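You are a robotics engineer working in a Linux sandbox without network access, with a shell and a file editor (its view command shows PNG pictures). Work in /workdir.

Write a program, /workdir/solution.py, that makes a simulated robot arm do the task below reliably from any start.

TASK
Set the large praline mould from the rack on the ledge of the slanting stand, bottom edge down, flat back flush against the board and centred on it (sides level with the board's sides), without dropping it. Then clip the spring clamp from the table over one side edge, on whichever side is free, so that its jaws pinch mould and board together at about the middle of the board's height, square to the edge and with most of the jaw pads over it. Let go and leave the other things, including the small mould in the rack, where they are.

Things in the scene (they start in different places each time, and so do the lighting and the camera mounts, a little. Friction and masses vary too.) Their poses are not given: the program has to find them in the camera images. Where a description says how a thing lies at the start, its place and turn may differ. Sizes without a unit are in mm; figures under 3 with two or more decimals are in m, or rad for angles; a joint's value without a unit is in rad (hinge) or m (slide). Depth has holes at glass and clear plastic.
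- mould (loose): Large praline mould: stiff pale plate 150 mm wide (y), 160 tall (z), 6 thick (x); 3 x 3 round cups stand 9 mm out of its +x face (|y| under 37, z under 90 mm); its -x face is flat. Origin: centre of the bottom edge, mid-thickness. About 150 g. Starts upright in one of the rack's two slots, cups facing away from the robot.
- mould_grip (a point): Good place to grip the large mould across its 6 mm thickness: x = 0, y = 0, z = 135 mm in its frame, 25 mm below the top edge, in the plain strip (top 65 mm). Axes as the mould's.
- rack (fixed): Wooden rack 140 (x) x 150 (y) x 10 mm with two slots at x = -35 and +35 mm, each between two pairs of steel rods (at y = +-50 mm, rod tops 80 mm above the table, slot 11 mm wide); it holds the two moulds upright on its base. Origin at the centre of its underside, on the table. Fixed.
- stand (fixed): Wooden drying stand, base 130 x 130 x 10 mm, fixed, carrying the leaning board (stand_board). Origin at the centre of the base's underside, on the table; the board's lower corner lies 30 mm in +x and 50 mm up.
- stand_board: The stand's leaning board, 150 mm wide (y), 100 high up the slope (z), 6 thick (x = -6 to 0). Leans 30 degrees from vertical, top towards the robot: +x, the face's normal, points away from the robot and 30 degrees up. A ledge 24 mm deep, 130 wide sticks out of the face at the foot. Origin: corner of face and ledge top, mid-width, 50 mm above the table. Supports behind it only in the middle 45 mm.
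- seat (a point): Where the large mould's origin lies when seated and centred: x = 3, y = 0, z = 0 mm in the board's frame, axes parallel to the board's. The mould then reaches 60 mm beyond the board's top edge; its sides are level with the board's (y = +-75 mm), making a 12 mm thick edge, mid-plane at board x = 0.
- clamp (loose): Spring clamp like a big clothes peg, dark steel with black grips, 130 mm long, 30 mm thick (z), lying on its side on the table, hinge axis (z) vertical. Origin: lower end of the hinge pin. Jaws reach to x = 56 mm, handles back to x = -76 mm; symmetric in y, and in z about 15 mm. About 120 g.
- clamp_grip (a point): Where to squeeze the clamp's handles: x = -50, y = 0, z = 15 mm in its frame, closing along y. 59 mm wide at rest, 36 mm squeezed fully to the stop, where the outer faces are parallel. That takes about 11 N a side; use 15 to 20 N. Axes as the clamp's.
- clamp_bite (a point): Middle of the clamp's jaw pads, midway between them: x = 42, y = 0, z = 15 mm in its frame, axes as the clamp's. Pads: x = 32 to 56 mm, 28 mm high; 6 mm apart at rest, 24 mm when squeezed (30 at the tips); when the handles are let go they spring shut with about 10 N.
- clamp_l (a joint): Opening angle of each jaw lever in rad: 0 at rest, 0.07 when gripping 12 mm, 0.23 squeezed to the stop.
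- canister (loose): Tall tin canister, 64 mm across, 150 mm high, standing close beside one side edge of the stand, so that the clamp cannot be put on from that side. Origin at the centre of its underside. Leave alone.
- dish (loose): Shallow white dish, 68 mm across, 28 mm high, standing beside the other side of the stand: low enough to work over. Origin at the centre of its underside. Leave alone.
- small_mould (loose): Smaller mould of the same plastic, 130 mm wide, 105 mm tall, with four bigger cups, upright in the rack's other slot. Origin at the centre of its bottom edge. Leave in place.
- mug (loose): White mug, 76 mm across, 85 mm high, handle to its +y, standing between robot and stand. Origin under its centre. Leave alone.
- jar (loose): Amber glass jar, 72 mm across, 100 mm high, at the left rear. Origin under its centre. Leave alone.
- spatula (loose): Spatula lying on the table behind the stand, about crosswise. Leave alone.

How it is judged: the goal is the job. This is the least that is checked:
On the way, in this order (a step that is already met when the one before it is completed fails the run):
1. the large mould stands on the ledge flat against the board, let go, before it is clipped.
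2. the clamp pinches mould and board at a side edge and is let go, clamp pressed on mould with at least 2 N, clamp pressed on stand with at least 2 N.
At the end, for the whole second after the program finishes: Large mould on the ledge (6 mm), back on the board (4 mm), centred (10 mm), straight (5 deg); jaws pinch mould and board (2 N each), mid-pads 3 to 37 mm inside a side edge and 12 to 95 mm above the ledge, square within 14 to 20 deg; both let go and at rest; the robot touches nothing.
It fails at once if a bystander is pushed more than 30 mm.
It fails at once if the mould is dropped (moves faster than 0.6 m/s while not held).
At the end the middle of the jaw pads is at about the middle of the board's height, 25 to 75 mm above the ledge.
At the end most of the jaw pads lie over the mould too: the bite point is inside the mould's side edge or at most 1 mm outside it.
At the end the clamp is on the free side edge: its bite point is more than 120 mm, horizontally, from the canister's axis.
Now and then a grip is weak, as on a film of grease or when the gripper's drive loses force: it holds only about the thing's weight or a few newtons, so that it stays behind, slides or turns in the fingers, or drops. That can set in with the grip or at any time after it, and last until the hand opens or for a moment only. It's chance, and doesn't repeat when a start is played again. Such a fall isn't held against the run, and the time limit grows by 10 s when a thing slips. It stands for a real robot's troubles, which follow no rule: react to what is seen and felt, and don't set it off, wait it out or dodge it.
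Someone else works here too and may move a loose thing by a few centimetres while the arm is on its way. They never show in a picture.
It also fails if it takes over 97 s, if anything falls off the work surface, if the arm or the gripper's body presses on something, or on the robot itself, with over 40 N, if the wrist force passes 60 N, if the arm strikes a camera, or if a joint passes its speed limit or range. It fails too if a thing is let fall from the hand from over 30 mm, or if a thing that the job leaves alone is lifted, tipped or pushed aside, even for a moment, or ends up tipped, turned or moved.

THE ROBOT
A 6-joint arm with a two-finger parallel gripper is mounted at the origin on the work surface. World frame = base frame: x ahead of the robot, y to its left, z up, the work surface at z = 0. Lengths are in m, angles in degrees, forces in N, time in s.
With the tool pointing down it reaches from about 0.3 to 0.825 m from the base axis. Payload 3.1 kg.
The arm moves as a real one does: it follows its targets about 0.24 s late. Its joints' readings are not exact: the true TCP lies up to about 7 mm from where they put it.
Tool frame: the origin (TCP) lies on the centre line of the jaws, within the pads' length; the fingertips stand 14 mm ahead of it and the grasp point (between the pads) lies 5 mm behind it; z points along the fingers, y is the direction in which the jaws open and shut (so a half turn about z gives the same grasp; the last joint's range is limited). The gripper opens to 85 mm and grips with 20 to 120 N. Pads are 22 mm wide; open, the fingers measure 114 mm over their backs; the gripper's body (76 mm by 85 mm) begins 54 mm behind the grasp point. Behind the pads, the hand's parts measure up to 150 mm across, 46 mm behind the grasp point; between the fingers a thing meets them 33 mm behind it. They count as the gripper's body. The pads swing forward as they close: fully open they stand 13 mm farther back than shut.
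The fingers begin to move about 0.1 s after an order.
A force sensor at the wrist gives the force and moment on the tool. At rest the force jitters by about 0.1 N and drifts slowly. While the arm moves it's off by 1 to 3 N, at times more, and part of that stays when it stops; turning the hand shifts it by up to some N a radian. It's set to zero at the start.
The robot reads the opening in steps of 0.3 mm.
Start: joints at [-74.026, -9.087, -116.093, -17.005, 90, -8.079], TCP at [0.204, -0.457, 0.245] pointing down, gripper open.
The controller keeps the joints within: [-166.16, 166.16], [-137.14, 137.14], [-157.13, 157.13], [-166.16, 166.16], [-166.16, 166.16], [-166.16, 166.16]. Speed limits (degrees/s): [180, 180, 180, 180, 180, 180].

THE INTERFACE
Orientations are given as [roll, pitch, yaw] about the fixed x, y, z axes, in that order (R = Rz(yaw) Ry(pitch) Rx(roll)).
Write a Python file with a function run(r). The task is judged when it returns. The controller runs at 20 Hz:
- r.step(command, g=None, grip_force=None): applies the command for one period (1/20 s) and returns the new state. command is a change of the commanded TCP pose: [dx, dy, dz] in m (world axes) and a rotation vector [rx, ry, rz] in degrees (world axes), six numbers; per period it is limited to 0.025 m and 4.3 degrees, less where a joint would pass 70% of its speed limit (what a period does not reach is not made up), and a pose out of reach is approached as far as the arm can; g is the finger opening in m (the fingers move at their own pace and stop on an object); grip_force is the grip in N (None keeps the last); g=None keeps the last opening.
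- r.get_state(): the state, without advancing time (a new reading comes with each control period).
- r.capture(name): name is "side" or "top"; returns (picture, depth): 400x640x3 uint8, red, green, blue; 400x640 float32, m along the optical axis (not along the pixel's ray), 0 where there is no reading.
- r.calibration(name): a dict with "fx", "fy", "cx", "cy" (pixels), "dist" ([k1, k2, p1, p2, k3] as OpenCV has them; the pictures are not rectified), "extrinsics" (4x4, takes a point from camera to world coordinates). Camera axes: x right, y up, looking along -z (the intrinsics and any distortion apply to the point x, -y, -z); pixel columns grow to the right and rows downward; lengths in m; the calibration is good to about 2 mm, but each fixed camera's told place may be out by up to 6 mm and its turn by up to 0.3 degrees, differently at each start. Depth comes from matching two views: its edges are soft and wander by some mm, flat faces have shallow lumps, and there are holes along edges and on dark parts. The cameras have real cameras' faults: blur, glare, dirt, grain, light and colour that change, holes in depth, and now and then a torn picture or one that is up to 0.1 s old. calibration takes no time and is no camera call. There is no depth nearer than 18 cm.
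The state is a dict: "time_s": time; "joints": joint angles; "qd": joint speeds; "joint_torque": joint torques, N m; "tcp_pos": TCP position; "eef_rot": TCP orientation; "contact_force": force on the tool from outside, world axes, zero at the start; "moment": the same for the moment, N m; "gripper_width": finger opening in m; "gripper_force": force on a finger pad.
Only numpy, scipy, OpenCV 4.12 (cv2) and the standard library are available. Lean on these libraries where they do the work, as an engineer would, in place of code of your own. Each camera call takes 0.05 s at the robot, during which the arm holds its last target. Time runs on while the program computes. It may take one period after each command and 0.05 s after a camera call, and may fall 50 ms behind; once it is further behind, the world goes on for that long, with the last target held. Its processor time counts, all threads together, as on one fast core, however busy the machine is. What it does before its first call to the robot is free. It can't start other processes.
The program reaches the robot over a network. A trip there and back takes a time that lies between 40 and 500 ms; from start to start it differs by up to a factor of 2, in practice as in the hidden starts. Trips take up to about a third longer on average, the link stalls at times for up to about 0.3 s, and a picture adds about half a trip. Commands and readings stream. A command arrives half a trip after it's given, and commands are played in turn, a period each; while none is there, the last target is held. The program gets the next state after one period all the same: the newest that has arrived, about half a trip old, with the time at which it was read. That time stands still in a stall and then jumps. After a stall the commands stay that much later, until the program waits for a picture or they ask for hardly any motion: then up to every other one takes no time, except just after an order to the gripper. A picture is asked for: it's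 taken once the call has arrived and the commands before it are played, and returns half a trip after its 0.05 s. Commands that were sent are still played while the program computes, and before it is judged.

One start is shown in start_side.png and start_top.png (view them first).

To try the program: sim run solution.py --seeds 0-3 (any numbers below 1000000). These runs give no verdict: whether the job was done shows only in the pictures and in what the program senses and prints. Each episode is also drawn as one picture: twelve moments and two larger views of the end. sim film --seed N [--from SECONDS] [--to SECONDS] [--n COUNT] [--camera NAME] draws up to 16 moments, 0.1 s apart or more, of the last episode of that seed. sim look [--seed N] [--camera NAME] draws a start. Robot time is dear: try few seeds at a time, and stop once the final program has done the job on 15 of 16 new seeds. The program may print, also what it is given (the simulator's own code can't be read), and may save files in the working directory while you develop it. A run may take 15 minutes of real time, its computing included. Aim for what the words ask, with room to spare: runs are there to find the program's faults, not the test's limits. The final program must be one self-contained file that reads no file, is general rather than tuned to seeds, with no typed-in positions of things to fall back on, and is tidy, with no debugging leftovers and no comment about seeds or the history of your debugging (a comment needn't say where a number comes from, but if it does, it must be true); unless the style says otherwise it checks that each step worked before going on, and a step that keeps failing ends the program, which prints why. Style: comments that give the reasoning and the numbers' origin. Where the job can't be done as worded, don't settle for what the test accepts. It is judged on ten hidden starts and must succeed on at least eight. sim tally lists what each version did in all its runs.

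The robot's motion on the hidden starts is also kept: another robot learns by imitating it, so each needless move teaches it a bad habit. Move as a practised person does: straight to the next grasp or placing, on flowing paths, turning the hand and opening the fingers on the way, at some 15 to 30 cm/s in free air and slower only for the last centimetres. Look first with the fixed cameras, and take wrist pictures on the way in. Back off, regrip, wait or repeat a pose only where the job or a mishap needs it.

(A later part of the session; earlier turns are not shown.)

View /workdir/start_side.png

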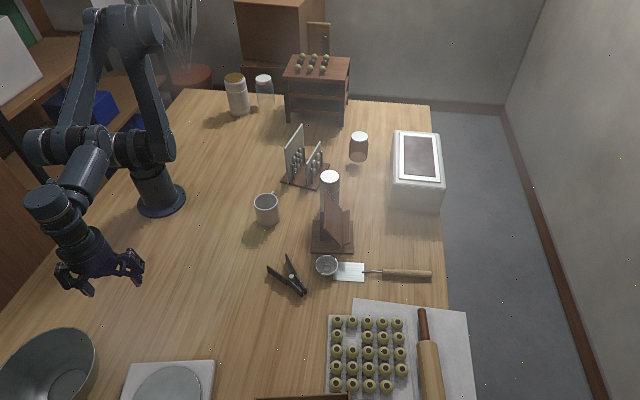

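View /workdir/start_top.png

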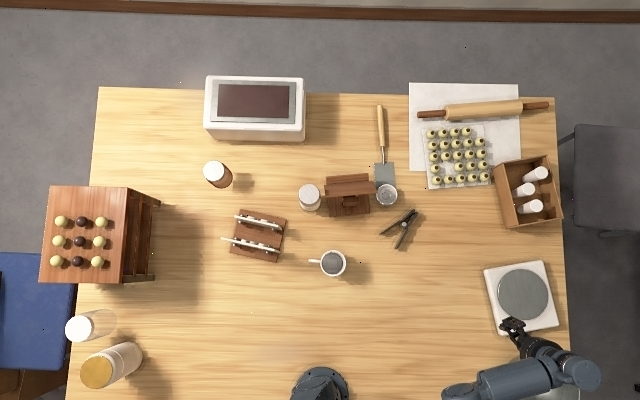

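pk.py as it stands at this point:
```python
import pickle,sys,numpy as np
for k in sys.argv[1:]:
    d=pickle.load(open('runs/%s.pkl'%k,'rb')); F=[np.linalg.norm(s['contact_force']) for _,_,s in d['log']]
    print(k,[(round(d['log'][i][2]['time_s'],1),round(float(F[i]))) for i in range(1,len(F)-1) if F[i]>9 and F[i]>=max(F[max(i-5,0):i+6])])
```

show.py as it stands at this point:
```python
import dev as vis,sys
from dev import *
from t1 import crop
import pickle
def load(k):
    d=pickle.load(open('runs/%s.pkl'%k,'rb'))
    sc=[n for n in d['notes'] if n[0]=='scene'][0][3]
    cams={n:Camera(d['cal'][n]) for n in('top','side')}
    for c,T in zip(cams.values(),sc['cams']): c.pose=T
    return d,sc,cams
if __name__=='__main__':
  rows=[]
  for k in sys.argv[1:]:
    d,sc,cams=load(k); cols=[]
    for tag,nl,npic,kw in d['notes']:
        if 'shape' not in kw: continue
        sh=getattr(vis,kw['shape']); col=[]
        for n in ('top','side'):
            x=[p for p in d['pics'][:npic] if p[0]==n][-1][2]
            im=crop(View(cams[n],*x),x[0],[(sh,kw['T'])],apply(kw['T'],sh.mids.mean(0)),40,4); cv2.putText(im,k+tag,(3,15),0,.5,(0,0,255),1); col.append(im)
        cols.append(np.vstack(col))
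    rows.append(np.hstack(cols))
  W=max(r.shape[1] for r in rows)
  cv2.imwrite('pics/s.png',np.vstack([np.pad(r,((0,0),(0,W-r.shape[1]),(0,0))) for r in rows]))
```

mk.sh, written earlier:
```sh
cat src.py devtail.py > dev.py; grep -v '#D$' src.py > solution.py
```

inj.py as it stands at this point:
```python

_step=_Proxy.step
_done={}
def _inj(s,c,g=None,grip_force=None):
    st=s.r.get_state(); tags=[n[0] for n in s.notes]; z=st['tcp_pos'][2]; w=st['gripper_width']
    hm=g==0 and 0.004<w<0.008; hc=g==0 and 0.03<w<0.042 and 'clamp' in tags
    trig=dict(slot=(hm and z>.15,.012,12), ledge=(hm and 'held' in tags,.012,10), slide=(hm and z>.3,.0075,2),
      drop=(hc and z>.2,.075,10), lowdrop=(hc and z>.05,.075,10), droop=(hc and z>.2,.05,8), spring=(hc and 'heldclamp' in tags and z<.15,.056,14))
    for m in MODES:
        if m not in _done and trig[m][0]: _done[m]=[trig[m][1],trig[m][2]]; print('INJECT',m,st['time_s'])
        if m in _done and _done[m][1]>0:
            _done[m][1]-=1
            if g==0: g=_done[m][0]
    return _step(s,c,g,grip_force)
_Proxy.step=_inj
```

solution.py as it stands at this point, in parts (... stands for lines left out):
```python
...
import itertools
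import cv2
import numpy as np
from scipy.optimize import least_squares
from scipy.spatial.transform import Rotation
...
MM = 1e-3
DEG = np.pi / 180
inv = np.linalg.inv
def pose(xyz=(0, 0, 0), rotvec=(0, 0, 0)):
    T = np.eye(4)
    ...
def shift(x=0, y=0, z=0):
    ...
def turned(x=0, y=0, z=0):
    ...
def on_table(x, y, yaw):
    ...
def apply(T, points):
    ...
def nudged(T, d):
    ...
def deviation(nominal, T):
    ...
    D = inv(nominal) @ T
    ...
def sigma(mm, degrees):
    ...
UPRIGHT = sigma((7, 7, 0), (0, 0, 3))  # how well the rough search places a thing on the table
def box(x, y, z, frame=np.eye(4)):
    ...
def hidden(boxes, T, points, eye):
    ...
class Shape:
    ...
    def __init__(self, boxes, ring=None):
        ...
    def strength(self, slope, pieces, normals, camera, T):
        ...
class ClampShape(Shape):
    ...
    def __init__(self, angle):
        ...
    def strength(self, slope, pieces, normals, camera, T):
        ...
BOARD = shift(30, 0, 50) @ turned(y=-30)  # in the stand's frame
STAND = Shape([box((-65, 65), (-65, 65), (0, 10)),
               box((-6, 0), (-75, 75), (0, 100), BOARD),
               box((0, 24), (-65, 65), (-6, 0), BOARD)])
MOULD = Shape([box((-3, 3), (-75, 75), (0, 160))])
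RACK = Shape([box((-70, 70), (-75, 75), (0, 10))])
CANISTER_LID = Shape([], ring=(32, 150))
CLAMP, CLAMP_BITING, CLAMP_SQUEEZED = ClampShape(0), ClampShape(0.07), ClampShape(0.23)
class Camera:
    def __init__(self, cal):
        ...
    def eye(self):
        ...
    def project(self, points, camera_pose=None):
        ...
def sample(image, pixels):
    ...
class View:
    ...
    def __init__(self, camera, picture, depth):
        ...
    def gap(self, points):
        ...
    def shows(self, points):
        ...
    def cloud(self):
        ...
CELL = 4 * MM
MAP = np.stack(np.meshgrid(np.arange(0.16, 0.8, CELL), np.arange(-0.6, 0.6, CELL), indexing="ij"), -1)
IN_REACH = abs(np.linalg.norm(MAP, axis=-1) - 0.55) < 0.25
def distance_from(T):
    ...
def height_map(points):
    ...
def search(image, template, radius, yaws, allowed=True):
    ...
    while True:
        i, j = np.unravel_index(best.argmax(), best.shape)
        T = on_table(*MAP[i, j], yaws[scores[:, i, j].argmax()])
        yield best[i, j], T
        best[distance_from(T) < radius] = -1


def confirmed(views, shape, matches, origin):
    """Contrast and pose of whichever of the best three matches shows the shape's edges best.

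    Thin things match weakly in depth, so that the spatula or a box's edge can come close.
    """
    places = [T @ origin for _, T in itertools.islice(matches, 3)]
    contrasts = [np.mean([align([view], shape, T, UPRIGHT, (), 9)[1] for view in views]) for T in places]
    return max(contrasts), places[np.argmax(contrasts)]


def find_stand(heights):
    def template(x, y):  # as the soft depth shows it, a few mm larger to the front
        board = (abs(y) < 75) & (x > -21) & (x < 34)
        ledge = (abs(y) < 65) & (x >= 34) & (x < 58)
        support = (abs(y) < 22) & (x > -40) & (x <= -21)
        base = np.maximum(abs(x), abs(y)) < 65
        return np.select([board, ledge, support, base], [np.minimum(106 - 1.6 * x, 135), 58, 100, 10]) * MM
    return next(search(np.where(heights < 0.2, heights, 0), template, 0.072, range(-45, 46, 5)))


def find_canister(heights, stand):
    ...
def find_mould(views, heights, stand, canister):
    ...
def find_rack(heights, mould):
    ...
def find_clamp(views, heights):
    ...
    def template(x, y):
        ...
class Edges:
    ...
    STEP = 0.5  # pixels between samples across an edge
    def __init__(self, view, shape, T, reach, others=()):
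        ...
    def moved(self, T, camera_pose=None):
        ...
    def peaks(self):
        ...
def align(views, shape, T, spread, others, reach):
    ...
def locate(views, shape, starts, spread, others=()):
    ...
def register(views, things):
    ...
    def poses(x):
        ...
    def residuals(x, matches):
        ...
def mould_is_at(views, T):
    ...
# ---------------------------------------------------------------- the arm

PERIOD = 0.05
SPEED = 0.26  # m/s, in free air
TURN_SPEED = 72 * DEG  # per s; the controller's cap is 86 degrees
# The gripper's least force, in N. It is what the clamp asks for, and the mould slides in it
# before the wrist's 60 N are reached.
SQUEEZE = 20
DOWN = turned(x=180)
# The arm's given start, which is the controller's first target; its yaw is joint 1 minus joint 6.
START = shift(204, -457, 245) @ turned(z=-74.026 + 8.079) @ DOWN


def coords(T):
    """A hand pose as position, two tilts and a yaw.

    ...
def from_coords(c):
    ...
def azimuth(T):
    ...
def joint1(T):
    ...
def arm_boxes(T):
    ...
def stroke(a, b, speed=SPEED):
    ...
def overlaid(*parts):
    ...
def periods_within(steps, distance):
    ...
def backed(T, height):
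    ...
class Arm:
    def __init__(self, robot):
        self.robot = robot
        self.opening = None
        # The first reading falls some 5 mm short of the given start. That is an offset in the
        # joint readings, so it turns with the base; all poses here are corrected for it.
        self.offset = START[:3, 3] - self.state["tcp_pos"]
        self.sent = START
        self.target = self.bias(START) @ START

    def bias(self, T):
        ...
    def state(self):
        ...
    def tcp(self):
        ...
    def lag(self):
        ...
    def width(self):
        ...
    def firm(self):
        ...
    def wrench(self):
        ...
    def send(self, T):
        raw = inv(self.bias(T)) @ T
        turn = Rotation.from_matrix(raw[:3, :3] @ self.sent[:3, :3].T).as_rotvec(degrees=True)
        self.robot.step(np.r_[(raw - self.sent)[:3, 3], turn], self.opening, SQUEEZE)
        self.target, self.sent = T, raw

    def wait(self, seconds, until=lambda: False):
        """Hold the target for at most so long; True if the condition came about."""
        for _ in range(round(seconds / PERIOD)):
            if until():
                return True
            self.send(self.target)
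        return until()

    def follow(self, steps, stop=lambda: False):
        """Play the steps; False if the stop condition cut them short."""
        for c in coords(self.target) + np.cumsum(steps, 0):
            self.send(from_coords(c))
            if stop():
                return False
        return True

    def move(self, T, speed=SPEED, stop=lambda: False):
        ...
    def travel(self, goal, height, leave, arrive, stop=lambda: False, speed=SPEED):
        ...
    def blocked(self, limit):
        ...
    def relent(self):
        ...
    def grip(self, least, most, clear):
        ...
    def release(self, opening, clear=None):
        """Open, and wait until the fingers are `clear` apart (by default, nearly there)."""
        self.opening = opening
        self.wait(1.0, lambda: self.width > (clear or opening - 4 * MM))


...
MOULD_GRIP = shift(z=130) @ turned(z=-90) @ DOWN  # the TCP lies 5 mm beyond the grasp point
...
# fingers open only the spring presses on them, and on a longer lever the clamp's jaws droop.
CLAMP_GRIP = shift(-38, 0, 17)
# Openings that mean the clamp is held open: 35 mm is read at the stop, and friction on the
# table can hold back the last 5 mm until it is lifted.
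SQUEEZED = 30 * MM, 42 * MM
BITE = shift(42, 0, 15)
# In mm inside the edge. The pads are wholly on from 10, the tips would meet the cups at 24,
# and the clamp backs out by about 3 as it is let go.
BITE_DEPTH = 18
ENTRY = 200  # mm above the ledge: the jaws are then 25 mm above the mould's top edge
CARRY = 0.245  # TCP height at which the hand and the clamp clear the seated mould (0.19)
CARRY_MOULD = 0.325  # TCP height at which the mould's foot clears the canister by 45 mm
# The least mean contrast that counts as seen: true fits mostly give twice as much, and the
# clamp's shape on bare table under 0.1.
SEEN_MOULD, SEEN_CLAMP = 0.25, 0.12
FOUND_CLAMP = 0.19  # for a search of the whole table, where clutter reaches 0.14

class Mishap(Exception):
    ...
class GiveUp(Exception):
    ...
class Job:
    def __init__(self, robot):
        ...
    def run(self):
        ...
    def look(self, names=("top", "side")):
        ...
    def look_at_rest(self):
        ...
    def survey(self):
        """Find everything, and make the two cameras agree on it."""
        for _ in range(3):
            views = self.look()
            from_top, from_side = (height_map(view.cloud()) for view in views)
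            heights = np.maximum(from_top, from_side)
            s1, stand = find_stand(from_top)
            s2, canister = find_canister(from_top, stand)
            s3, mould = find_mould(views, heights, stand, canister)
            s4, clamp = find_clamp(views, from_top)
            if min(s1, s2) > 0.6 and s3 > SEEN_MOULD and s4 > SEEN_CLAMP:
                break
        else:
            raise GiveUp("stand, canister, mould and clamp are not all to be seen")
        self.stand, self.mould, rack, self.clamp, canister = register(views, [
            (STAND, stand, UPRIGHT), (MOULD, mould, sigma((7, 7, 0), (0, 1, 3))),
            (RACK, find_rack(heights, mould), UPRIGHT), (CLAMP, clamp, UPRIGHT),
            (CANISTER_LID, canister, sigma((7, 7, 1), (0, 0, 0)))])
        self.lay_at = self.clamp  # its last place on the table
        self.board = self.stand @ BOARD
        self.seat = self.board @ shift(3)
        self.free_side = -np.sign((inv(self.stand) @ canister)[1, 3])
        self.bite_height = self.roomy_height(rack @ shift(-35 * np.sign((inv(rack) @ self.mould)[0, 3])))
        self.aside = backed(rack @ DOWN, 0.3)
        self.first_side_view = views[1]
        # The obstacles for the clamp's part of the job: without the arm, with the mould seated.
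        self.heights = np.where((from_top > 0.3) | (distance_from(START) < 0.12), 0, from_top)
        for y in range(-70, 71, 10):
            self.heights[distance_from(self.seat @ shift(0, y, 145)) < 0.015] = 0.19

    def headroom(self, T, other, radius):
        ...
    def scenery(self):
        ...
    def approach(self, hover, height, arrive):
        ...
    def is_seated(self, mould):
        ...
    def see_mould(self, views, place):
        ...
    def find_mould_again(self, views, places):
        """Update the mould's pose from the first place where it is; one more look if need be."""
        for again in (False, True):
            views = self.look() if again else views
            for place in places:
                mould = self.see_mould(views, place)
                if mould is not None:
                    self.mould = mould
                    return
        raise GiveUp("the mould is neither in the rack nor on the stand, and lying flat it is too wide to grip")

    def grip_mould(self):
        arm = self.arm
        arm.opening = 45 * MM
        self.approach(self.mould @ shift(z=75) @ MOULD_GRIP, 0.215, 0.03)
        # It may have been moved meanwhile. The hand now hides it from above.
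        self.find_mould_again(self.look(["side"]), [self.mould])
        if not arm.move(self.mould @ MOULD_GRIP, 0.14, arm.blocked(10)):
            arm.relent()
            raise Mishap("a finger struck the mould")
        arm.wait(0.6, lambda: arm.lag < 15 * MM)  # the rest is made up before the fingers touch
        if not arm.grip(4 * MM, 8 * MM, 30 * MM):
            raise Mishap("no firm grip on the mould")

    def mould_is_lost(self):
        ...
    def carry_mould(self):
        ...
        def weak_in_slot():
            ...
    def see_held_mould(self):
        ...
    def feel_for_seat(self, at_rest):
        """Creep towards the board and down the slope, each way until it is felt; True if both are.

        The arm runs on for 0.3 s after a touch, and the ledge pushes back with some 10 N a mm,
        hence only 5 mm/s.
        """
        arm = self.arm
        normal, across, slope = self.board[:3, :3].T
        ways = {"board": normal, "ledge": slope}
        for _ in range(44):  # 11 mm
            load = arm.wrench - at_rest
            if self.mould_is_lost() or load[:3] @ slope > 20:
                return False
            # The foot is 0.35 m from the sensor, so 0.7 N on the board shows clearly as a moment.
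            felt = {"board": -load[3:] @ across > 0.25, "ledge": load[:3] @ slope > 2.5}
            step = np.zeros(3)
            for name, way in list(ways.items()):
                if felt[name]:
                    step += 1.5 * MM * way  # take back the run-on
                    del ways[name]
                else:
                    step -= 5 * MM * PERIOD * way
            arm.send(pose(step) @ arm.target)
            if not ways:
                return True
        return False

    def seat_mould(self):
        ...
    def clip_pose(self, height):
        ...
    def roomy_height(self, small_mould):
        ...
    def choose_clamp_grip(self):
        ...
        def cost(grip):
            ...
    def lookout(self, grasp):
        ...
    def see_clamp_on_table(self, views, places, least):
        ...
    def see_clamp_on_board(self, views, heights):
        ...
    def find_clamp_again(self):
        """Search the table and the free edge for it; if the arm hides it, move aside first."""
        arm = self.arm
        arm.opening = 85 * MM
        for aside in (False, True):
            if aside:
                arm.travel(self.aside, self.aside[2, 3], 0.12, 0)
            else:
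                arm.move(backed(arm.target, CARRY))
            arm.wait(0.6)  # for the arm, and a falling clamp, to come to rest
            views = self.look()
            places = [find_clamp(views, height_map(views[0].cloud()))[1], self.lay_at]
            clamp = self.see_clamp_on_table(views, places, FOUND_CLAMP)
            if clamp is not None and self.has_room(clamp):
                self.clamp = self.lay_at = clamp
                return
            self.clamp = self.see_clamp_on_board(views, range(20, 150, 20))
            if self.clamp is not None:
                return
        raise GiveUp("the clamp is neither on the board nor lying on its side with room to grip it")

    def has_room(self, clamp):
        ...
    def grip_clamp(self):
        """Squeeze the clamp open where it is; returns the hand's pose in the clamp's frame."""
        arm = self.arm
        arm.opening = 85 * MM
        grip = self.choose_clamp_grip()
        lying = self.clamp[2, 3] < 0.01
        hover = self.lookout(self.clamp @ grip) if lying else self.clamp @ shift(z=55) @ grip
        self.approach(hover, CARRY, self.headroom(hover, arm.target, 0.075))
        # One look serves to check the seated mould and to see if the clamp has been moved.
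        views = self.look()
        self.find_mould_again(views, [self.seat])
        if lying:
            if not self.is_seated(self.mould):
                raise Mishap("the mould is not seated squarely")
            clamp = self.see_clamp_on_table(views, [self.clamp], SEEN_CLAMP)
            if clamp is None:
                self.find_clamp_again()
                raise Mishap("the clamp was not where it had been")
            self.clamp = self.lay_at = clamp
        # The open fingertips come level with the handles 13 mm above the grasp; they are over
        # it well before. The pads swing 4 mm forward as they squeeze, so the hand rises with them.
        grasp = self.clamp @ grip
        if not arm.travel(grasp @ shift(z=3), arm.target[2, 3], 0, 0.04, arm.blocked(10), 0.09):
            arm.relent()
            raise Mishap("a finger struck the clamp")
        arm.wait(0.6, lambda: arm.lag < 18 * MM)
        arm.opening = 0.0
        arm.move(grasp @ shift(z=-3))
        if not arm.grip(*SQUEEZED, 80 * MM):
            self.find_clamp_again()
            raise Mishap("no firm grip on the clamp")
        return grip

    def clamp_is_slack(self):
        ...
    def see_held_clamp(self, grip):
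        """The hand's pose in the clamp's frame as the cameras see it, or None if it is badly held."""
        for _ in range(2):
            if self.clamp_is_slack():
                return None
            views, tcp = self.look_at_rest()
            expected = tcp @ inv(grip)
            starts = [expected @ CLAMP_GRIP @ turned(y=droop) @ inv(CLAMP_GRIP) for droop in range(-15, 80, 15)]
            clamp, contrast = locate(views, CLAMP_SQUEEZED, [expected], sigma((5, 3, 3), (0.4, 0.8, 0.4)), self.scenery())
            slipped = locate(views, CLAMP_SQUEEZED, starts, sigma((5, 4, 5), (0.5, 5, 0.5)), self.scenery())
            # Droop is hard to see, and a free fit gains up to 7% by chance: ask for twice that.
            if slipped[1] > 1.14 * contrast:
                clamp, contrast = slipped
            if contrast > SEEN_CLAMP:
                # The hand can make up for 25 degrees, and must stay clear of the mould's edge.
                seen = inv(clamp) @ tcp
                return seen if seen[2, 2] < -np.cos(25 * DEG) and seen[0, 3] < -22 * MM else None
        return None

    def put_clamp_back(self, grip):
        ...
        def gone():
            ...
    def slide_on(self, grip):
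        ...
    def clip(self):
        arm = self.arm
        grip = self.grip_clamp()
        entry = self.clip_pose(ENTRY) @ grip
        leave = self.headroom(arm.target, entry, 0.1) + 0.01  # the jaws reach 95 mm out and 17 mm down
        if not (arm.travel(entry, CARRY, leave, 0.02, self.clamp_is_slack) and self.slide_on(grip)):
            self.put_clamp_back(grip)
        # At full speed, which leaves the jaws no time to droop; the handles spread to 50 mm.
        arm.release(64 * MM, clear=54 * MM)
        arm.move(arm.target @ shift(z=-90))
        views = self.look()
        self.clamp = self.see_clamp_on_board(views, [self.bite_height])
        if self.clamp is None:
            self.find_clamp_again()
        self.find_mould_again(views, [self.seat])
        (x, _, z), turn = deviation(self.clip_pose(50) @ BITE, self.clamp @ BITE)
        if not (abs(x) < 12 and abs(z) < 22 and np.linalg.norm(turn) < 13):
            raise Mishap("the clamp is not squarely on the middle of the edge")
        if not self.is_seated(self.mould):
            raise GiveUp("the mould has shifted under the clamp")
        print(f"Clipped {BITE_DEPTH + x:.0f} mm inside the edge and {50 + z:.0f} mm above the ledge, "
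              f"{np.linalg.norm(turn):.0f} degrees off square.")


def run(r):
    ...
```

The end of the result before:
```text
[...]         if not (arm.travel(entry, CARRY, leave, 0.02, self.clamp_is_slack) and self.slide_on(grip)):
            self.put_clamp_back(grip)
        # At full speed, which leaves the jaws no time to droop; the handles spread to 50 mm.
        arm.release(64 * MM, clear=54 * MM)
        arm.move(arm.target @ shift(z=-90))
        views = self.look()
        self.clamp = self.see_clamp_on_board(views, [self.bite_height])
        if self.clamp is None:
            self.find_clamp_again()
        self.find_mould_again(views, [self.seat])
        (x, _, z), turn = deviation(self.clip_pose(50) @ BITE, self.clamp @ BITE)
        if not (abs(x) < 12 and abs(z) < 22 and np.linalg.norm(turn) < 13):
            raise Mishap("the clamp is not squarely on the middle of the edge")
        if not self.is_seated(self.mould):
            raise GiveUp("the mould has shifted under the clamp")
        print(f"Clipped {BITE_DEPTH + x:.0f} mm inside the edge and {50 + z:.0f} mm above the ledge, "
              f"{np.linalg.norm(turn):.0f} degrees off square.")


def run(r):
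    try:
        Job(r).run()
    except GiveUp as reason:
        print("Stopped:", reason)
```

```bash
cd /workdir; python3 - <<'E'
s=open('src.py').read()
def rep(a,b):
    global s
    assert s.count(a)==1,(s.count(a),a); s=s.replace(a,b)
def cut(a,b,new):
    global s
    assert s.count(a)==1,a
    i=s.index(a); j=s.index(b,i); s=s[:i]+new+s[j:]
cut('def confirmed(','def find_stand(','''def confirmed(views, shape, matches, origin):
    """Edge contrast and pose of the one of the best three matches that the edges bear out best.

    Thin things match weakly in depth, so that the spatula or a box's edge can come close.
    """
    options = []
    for score, T in itertools.islice(matches, 3):
        contrast = np.mean([align([view], shape, T @ origin, UPRIGHT, (), 9)[1] for view in views])
        options.append((score + contrast, contrast, T @ origin))
    return max(options, key=lambda option: option[0])[1:]


''')
rep("s3 > SEEN_MOULD and s4 > SEEN_CLAMP","min(s3, s4) > SEEN_CLAMP")
rep('''        # It may have been moved meanwhile. The hand now hides it from above.
        self.find_mould_again(self.look(["side"]), [self.mould])
''','''        # It may have been moved meanwhile. The hand now hides it from above, and the side view
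        # alone is good to only 6 mm along the plate.
        seen = self.see_mould(self.look(["side"]), self.mould)
        if seen is not None and np.linalg.norm(deviation(self.mould @ MOULD_GRIP, seen @ MOULD_GRIP)[0]) > 7:
            self.mould = seen
''')
rep('''            raise Mishap("no firm grip on the mould")''','''            arm.move(backed(arm.target, CARRY))
            self.find_mould_again(self.look(), [self.mould])
            raise Mishap("no firm grip on the mould")''')
rep("the mould is neither in the rack nor on the stand, and lying flat it is too wide to grip","the mould is not standing in the rack or on the ledge, the only places it can be gripped")
rep("CARRY = 0.245  # TCP height at which the hand and the clamp clear the seated mould (0.19)","CARRY = 0.26  # TCP height at which the turning, tilting clamp clears the seated mould (0.19)")
rep('''SQUEEZE = 20
''','''SQUEEZE = 20
TIGHT = 50  # N, the answer to a grip that is felt to weaken
''')
rep("        self.opening = None\n","        self.opening, self.squeeze, self.holding = None, SQUEEZE, False\n")
rep("        self.robot.step(np.r_[(raw - self.sent)[:3, 3], turn], self.opening, SQUEEZE)","""        if self.holding and not self.firm:
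            self.squeeze = TIGHT
            note('weak',self.state['gripper_force'],self.width) if not getattr(self,'_w',0) else 0; self._w=1 #D
        self.robot.step(np.r_[(raw - self.sent)[:3, 3], turn], self.opening, self.squeeze)""")
rep('''most):
                return True''','''most):
                self.holding = True
                return True''')
rep("        self.opening = opening\n","        self.opening, self.squeeze, self.holding = opening, SQUEEZE, False\n")
rep("        arm = self.arm\n        arm.opening = 85 * MM\n        for aside","        arm = self.arm\n        arm.opening = 85 * MM\n        for aside")
rep('''        # The open fingertips come level with the handles 13 mm above the grasp; they are over
        # it well before. The pads swing 4 mm forward as they squeeze, so the hand rises with them.
''','''        # Any sideways step is over 40 mm above the grasp, before the fingertips reach the handles.
        # The pads swing forward as they squeeze, so the hand rises with them and spares the table.
''')
rep("# At full speed, which leaves the jaws no time to droop; the handles spread to 50 mm.","# At full speed, which leaves the jaws little time to droop; the handles spread to about 52 mm.")
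rep('''            clamp, contrast = locate(views, CLAMP_SQUEEZED, [expected], sigma((5, 3, 3), (0.4, 0.8, 0.4)), self.scenery())
            slipped = locate(views, CLAMP_SQUEEZED, starts, sigma((5, 4, 5), (0.5, 5, 0.5)), self.scenery())
''','''            steady, loose = sigma((5, 3, 3), (0.4, 0.8, 0.4)), sigma((5, 4, 5), (0.5, 5, 0.5))
            clamp, contrast = locate(views, CLAMP_SQUEEZED, [expected], steady, self.scenery())
            slipped = locate(views, CLAMP_SQUEEZED, starts, loose, self.scenery())
''')
rep("and the clamp backs out by about 3 as it is let go.\nBITE_DEPTH = 18","and the clamp backs out by about 3 as it is let go.\nBITE_DEPTH = 19")
rep("        self.stand, self.mould, rack, self.clamp, canister = register","        self.stand, self.mould, rack, self.clamp, canister = register")
open('src.py','w').write(s)
E
sh mk.sh; i=0; for m in "'ledge','lowdrop'" "'slot','spring'" "'slide','droop'"; do (cat dev.py inj.py; echo "MODES=($m)") > inj$i.py; i=$((i+1)); done
sed -i 's/droop=(hc and z>.2,.05,8)/droop=(hc and z>.06,.045,5)/' inj2.py
(sim run inj0.py --seeds 16; sim run inj1.py --seeds 18; sim run inj2.py --seeds 19) | grep -v lookout
```

```text
seed 16: ran (31.78 s, 1.3 s of it while the program computed)
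  peaks (forces smoothed over 0.04 s; joint_speed as a share of its limit): {'wrist_N': 56.38, 'joint_speed': 0.35}; upsets: ['clamp was moved 20 mm at 19.2 s']
  printed:
    id 36072
      0.8 scene [558.4 -81.3  -3.9] [ 373.8 -255.1   -2.9] [480.5 281.5 116.4] -1.0 [0.94 0.84 0.41 0.31] 50.0
      2.6 mould [-0.1 -0.5 -0.1  0.1  0.4 -0.2] 0.37 True
      7.4 held [-1.5  0.7  0.6 -0.2 -1.  -0.4] 0.65
    INJECT ledge 7.4083
      7.6 weak 0.0011552529394975863 0.006279000000000001
      8.3 ledge [-0.755 -0.05   5.467 -0.059 -0.195  0.009] [ 3.1 -2.2 13.5 -0.   1.2 -0.1]
      9.8 held [-11.5  -7.2 -11.3   0.3   2.9  -0.2] 0.59
     10.7 mould [ 1.4  0.   0.3  0.  -0.6 -0.2] 0.63 True
    Mishap: the mould slid in the fingers
     11.4 mould [-0.4  0.4  0.2  0.1  0.1 -0.2] 0.60 True
     14.3 held [-1.  -0.5 -2.4 -0.6 -1.1 -0.7] 0.63
     15.4 board [ 0.499 -0.411  0.682 -0.019 -0.287 -0.062] [ 0.6  0.1  5.2 -0.   1.9 -0. ]
     16.6 ledge [-1.254  0.779  4.983  0.107 -0.416 -0.066] [ 0.4  0.5 -0.5 -0.   1.9 -0.1]
     16.6 release [ 0.5  0.5 -0.5 -0.   1.9 -0. ]
     20.1 mould [ 0.8  1.  -0.1 -0.1 -0.8  0. ] 0.63 True
     20.2 clamp [-14.3 -15.6   0.    0.    0.   -0.3] 0.28
    INJECT lowdrop 22.6083
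     26.1 clamp [35.7  8.6  0.   0.   0.   6.4] 0.14
     26.2 onboard [ -0.8  -1.  -36.7  -0.  -13.7  -0. ] 0.09 69 146
     30.3 clamp [34.9  8.3  0.   0.   0.   6.9] 0.14
     30.4 onboard [ -2.   -1.3 -45.8  -0.   -2.3  -0. ] 0.09 64 152
    Stopped: the clamp is neither on the board nor lying on its side with room to grip it
seed 16 drawn, picture: /workdir/pics/film_41_16.png
1 run
seed 18: ran (31.37 s, 0.89 s of it while the program computed)
  peaks (forces smoothed over 0.04 s; joint_speed as a share of its limit): {'wrist_N': 16.11, 'joint_speed': 0.5}; upsets: ['clamp was moved 35 mm at 18.1 s']
  printed:
    id 37046
      0.9 scene [587.3 -43.8 -10.2] [364.3 221.4 -14.5] [ 525.1 -310.1   -5.4] 1.0 [0.93 0.85 0.32 0.28] 50.0
      4.6 mould [-0.1  0.7 -0.  -0.1  0.3 -0.7] 0.44 True
    INJECT slot 6.9
      7.0 weak 8.926937607466243 0.006825
      8.0 mould [-4.6 -1.   1.4 -0.1 -0.6  0.1] 0.29 False
      8.0 mould [ 0.5 -1.  -0.4 -0.   1.3 -0.8] 0.42 True
    Mishap: the mould slipped from the fingers
      8.9 mould [-0.4 -0.1  0.1 -0.   0.2 -0.2] 0.44 True
     14.1 held [ 2.1 -4.2  4.8 -0.3 -1.  -0.4] 0.47
     15.0 board [ 0.52  -0.088  0.171  0.01  -0.394 -0.032] [ 3.7  2.1 14.1 -0.1  1.3 -0.2]
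     15.4 ledge [ 2.58  -0.27   5.006 -0.188 -1.42  -0.075] [ 2.9  0.8  4.5  0.1  1.8 -0.1]
     15.5 release [ 2.8  0.8  4.1  0.1  1.8 -0.1]
     18.9 mould [ 3.4  1.8  1.9  0.1 -0.3 -0.4] 0.48 True
     19.0 clamp [28.6 19.9  0.   0.   0.   0.2] 0.26
     24.9 heldclamp [ 5.  -2.8 -2.7 -0.3 -0.1 -0.7] 0.26 [-43.    1.7  19.8]
    INJECT spring 26.1
     27.2 SLIPPED
     27.2 heldclamp [-4.5 -0.5 21.3 -0.2 -9.7 -0.3] 0.17 [-40.1   1.8  12.4]
     28.5 heldclamp [ 3.   0.2 -7.1 -0.1  0.7  0.4] 0.23 [-43.1   2.2  18.4]
     30.0 onboard [-4.7  0.9 13.   0.  -1.  -0. ] 0.25 137 25
     30.0 mould [ 3.1  1.6  1.4  0.1 -0.3 -0.2] 0.49 True
    Clipped 14 mm inside the edge and 63 mm above the ledge, 1 degrees off square.
seed 18 drawn, picture: /workdir/pics/film_42_18.png
1 run
seed 19: ran (10.89 s, 0.61 s of it while the program computed)
  peaks (forces smoothed over 0.04 s; joint_speed as a share of its limit): {'wrist_N': 9.21, 'joint_speed': 0.29}
  printed:
    id 38338
      0.9 scene [525.4  65.1 -10.7] [411.4 390.4   8.4] [ 456.  -281.6 -125.8] -1.0 [0.96 0.88 0.55 0.32] 50.0
      5.1 mould [ 0.   2.8  0.1  0.  -0.  -0.1] 0.59 True
    INJECT slide 7.9083
      8.2 weak 0.03031937638297677 0.007371000000000001
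      9.1 mould [-4.6 -1.   1.5  0.2 -0.7  0.6] 0.38 False
      9.2 mould [  1.  -10.1   0.1  -0.   -0.4  -0.3] 0.27 False
      9.5 mould [-5.  -0.8  1.3  0.2 -0.6  0.5] 0.39 False
      9.6 mould [  0.9 -11.3  -0.    0.   -0.3  -0.4] 0.28 False
    Stopped: the mould is not standing in the rack or on the ledge, the only places it can be gripped
seed 19 drawn, picture: /workdir/pics/film_43_19.png
1 run
```

View /workdir/pics/film_41_16.png

```bash
cd /workdir; python3 pk.py 36072; cat > t14.py <<'E'
from show import *
rows=[]
for k in sys.argv[1:]:
    d,sc,cams=load(k)
    for n in('top','side'):
        x=[p[2] for p in d['pics'] if p[0]==n][0]; v=View(cams[n],*x)
        print(n,[a.round(2) for a in deviation(Camera(d['cal'][n]).pose,cams[n].pose)])
        rows.append(np.hstack([crop(v,x[0],it,apply(it[0][1],np.array([0,0,.05])),42,6) for it in([(STAND,sc['S'])],[(MOULD,sc['M']),(RACK,sc['Rk'])],[(CLAMP,sc['K'])],[(CANISTER_LID,sc['C'])])]))
d,sc,cams=load('38338'); d2,_,c2=load('36072')
rows.append(np.hstack([cv2.resize([p[2] for p in dd['pics'] if p[0]==n][-1][0][100:310,190:400,::-1],(504,504),interpolation=cv2.INTER_CUBIC) for dd in(d,d2) for n in('top','side')]))
cv2.imwrite('pics/s.png',np.vstack(rows))
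E
python3 t14.py 37046
```

View /workdir/pics/s.png

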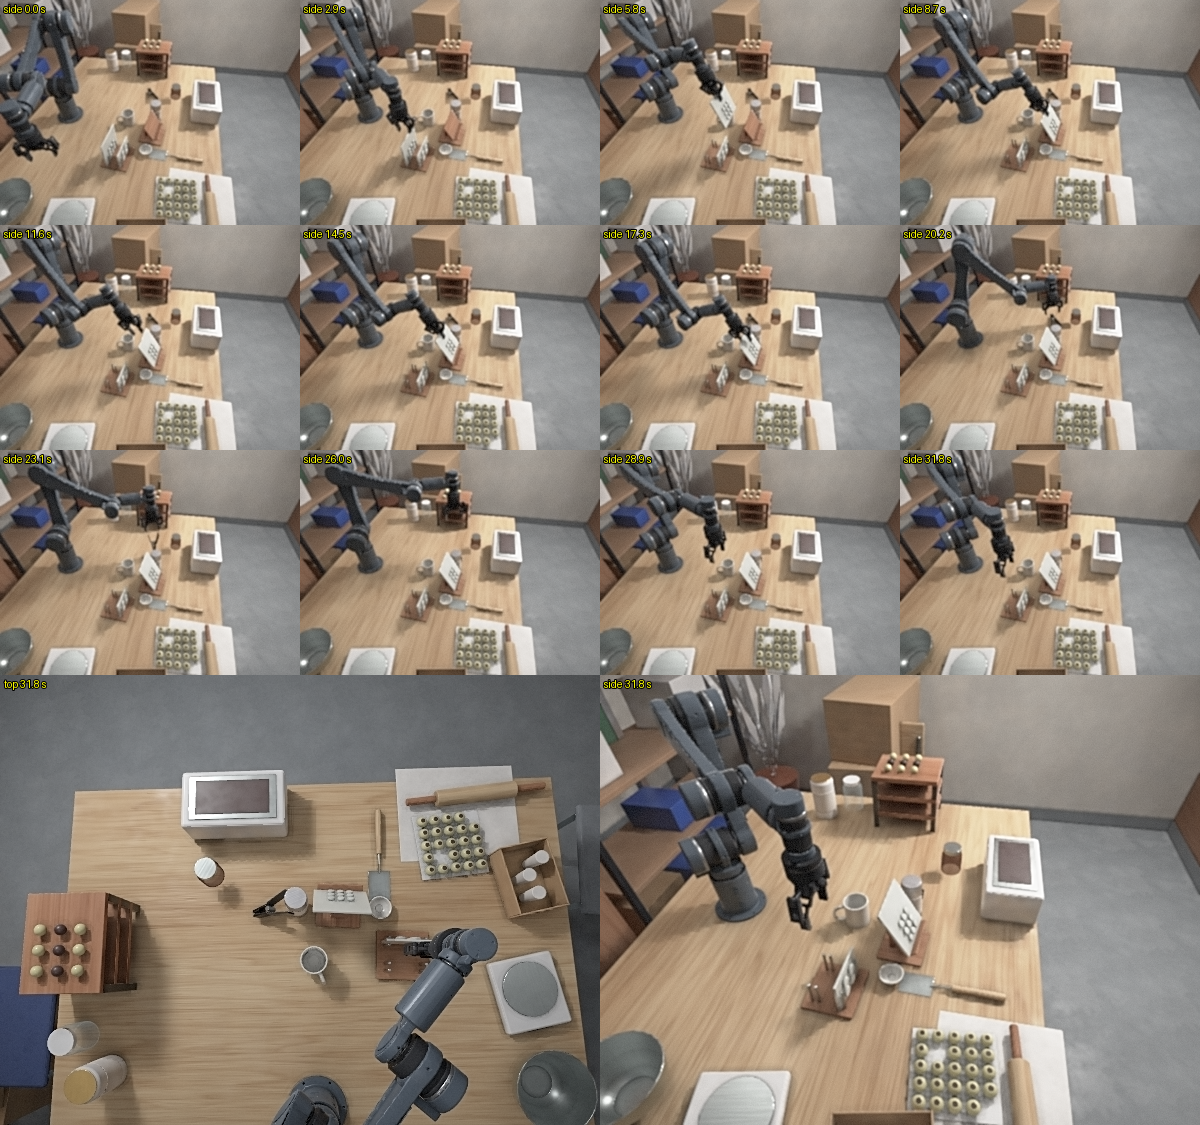

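```text
36072 [(4.7, 13), (8.7, 57), (9.4, 57), (13.0, 11), (13.4, 10), (17.0, 22), (21.8, 15)]
top [array([-1.77,  0.44, -2.36]), array([-0.02,  0.01,  0.03])]
side [array([ 0.85, -0.22,  0.43]), array([-0.09, -0.01, -0.  ])]
```

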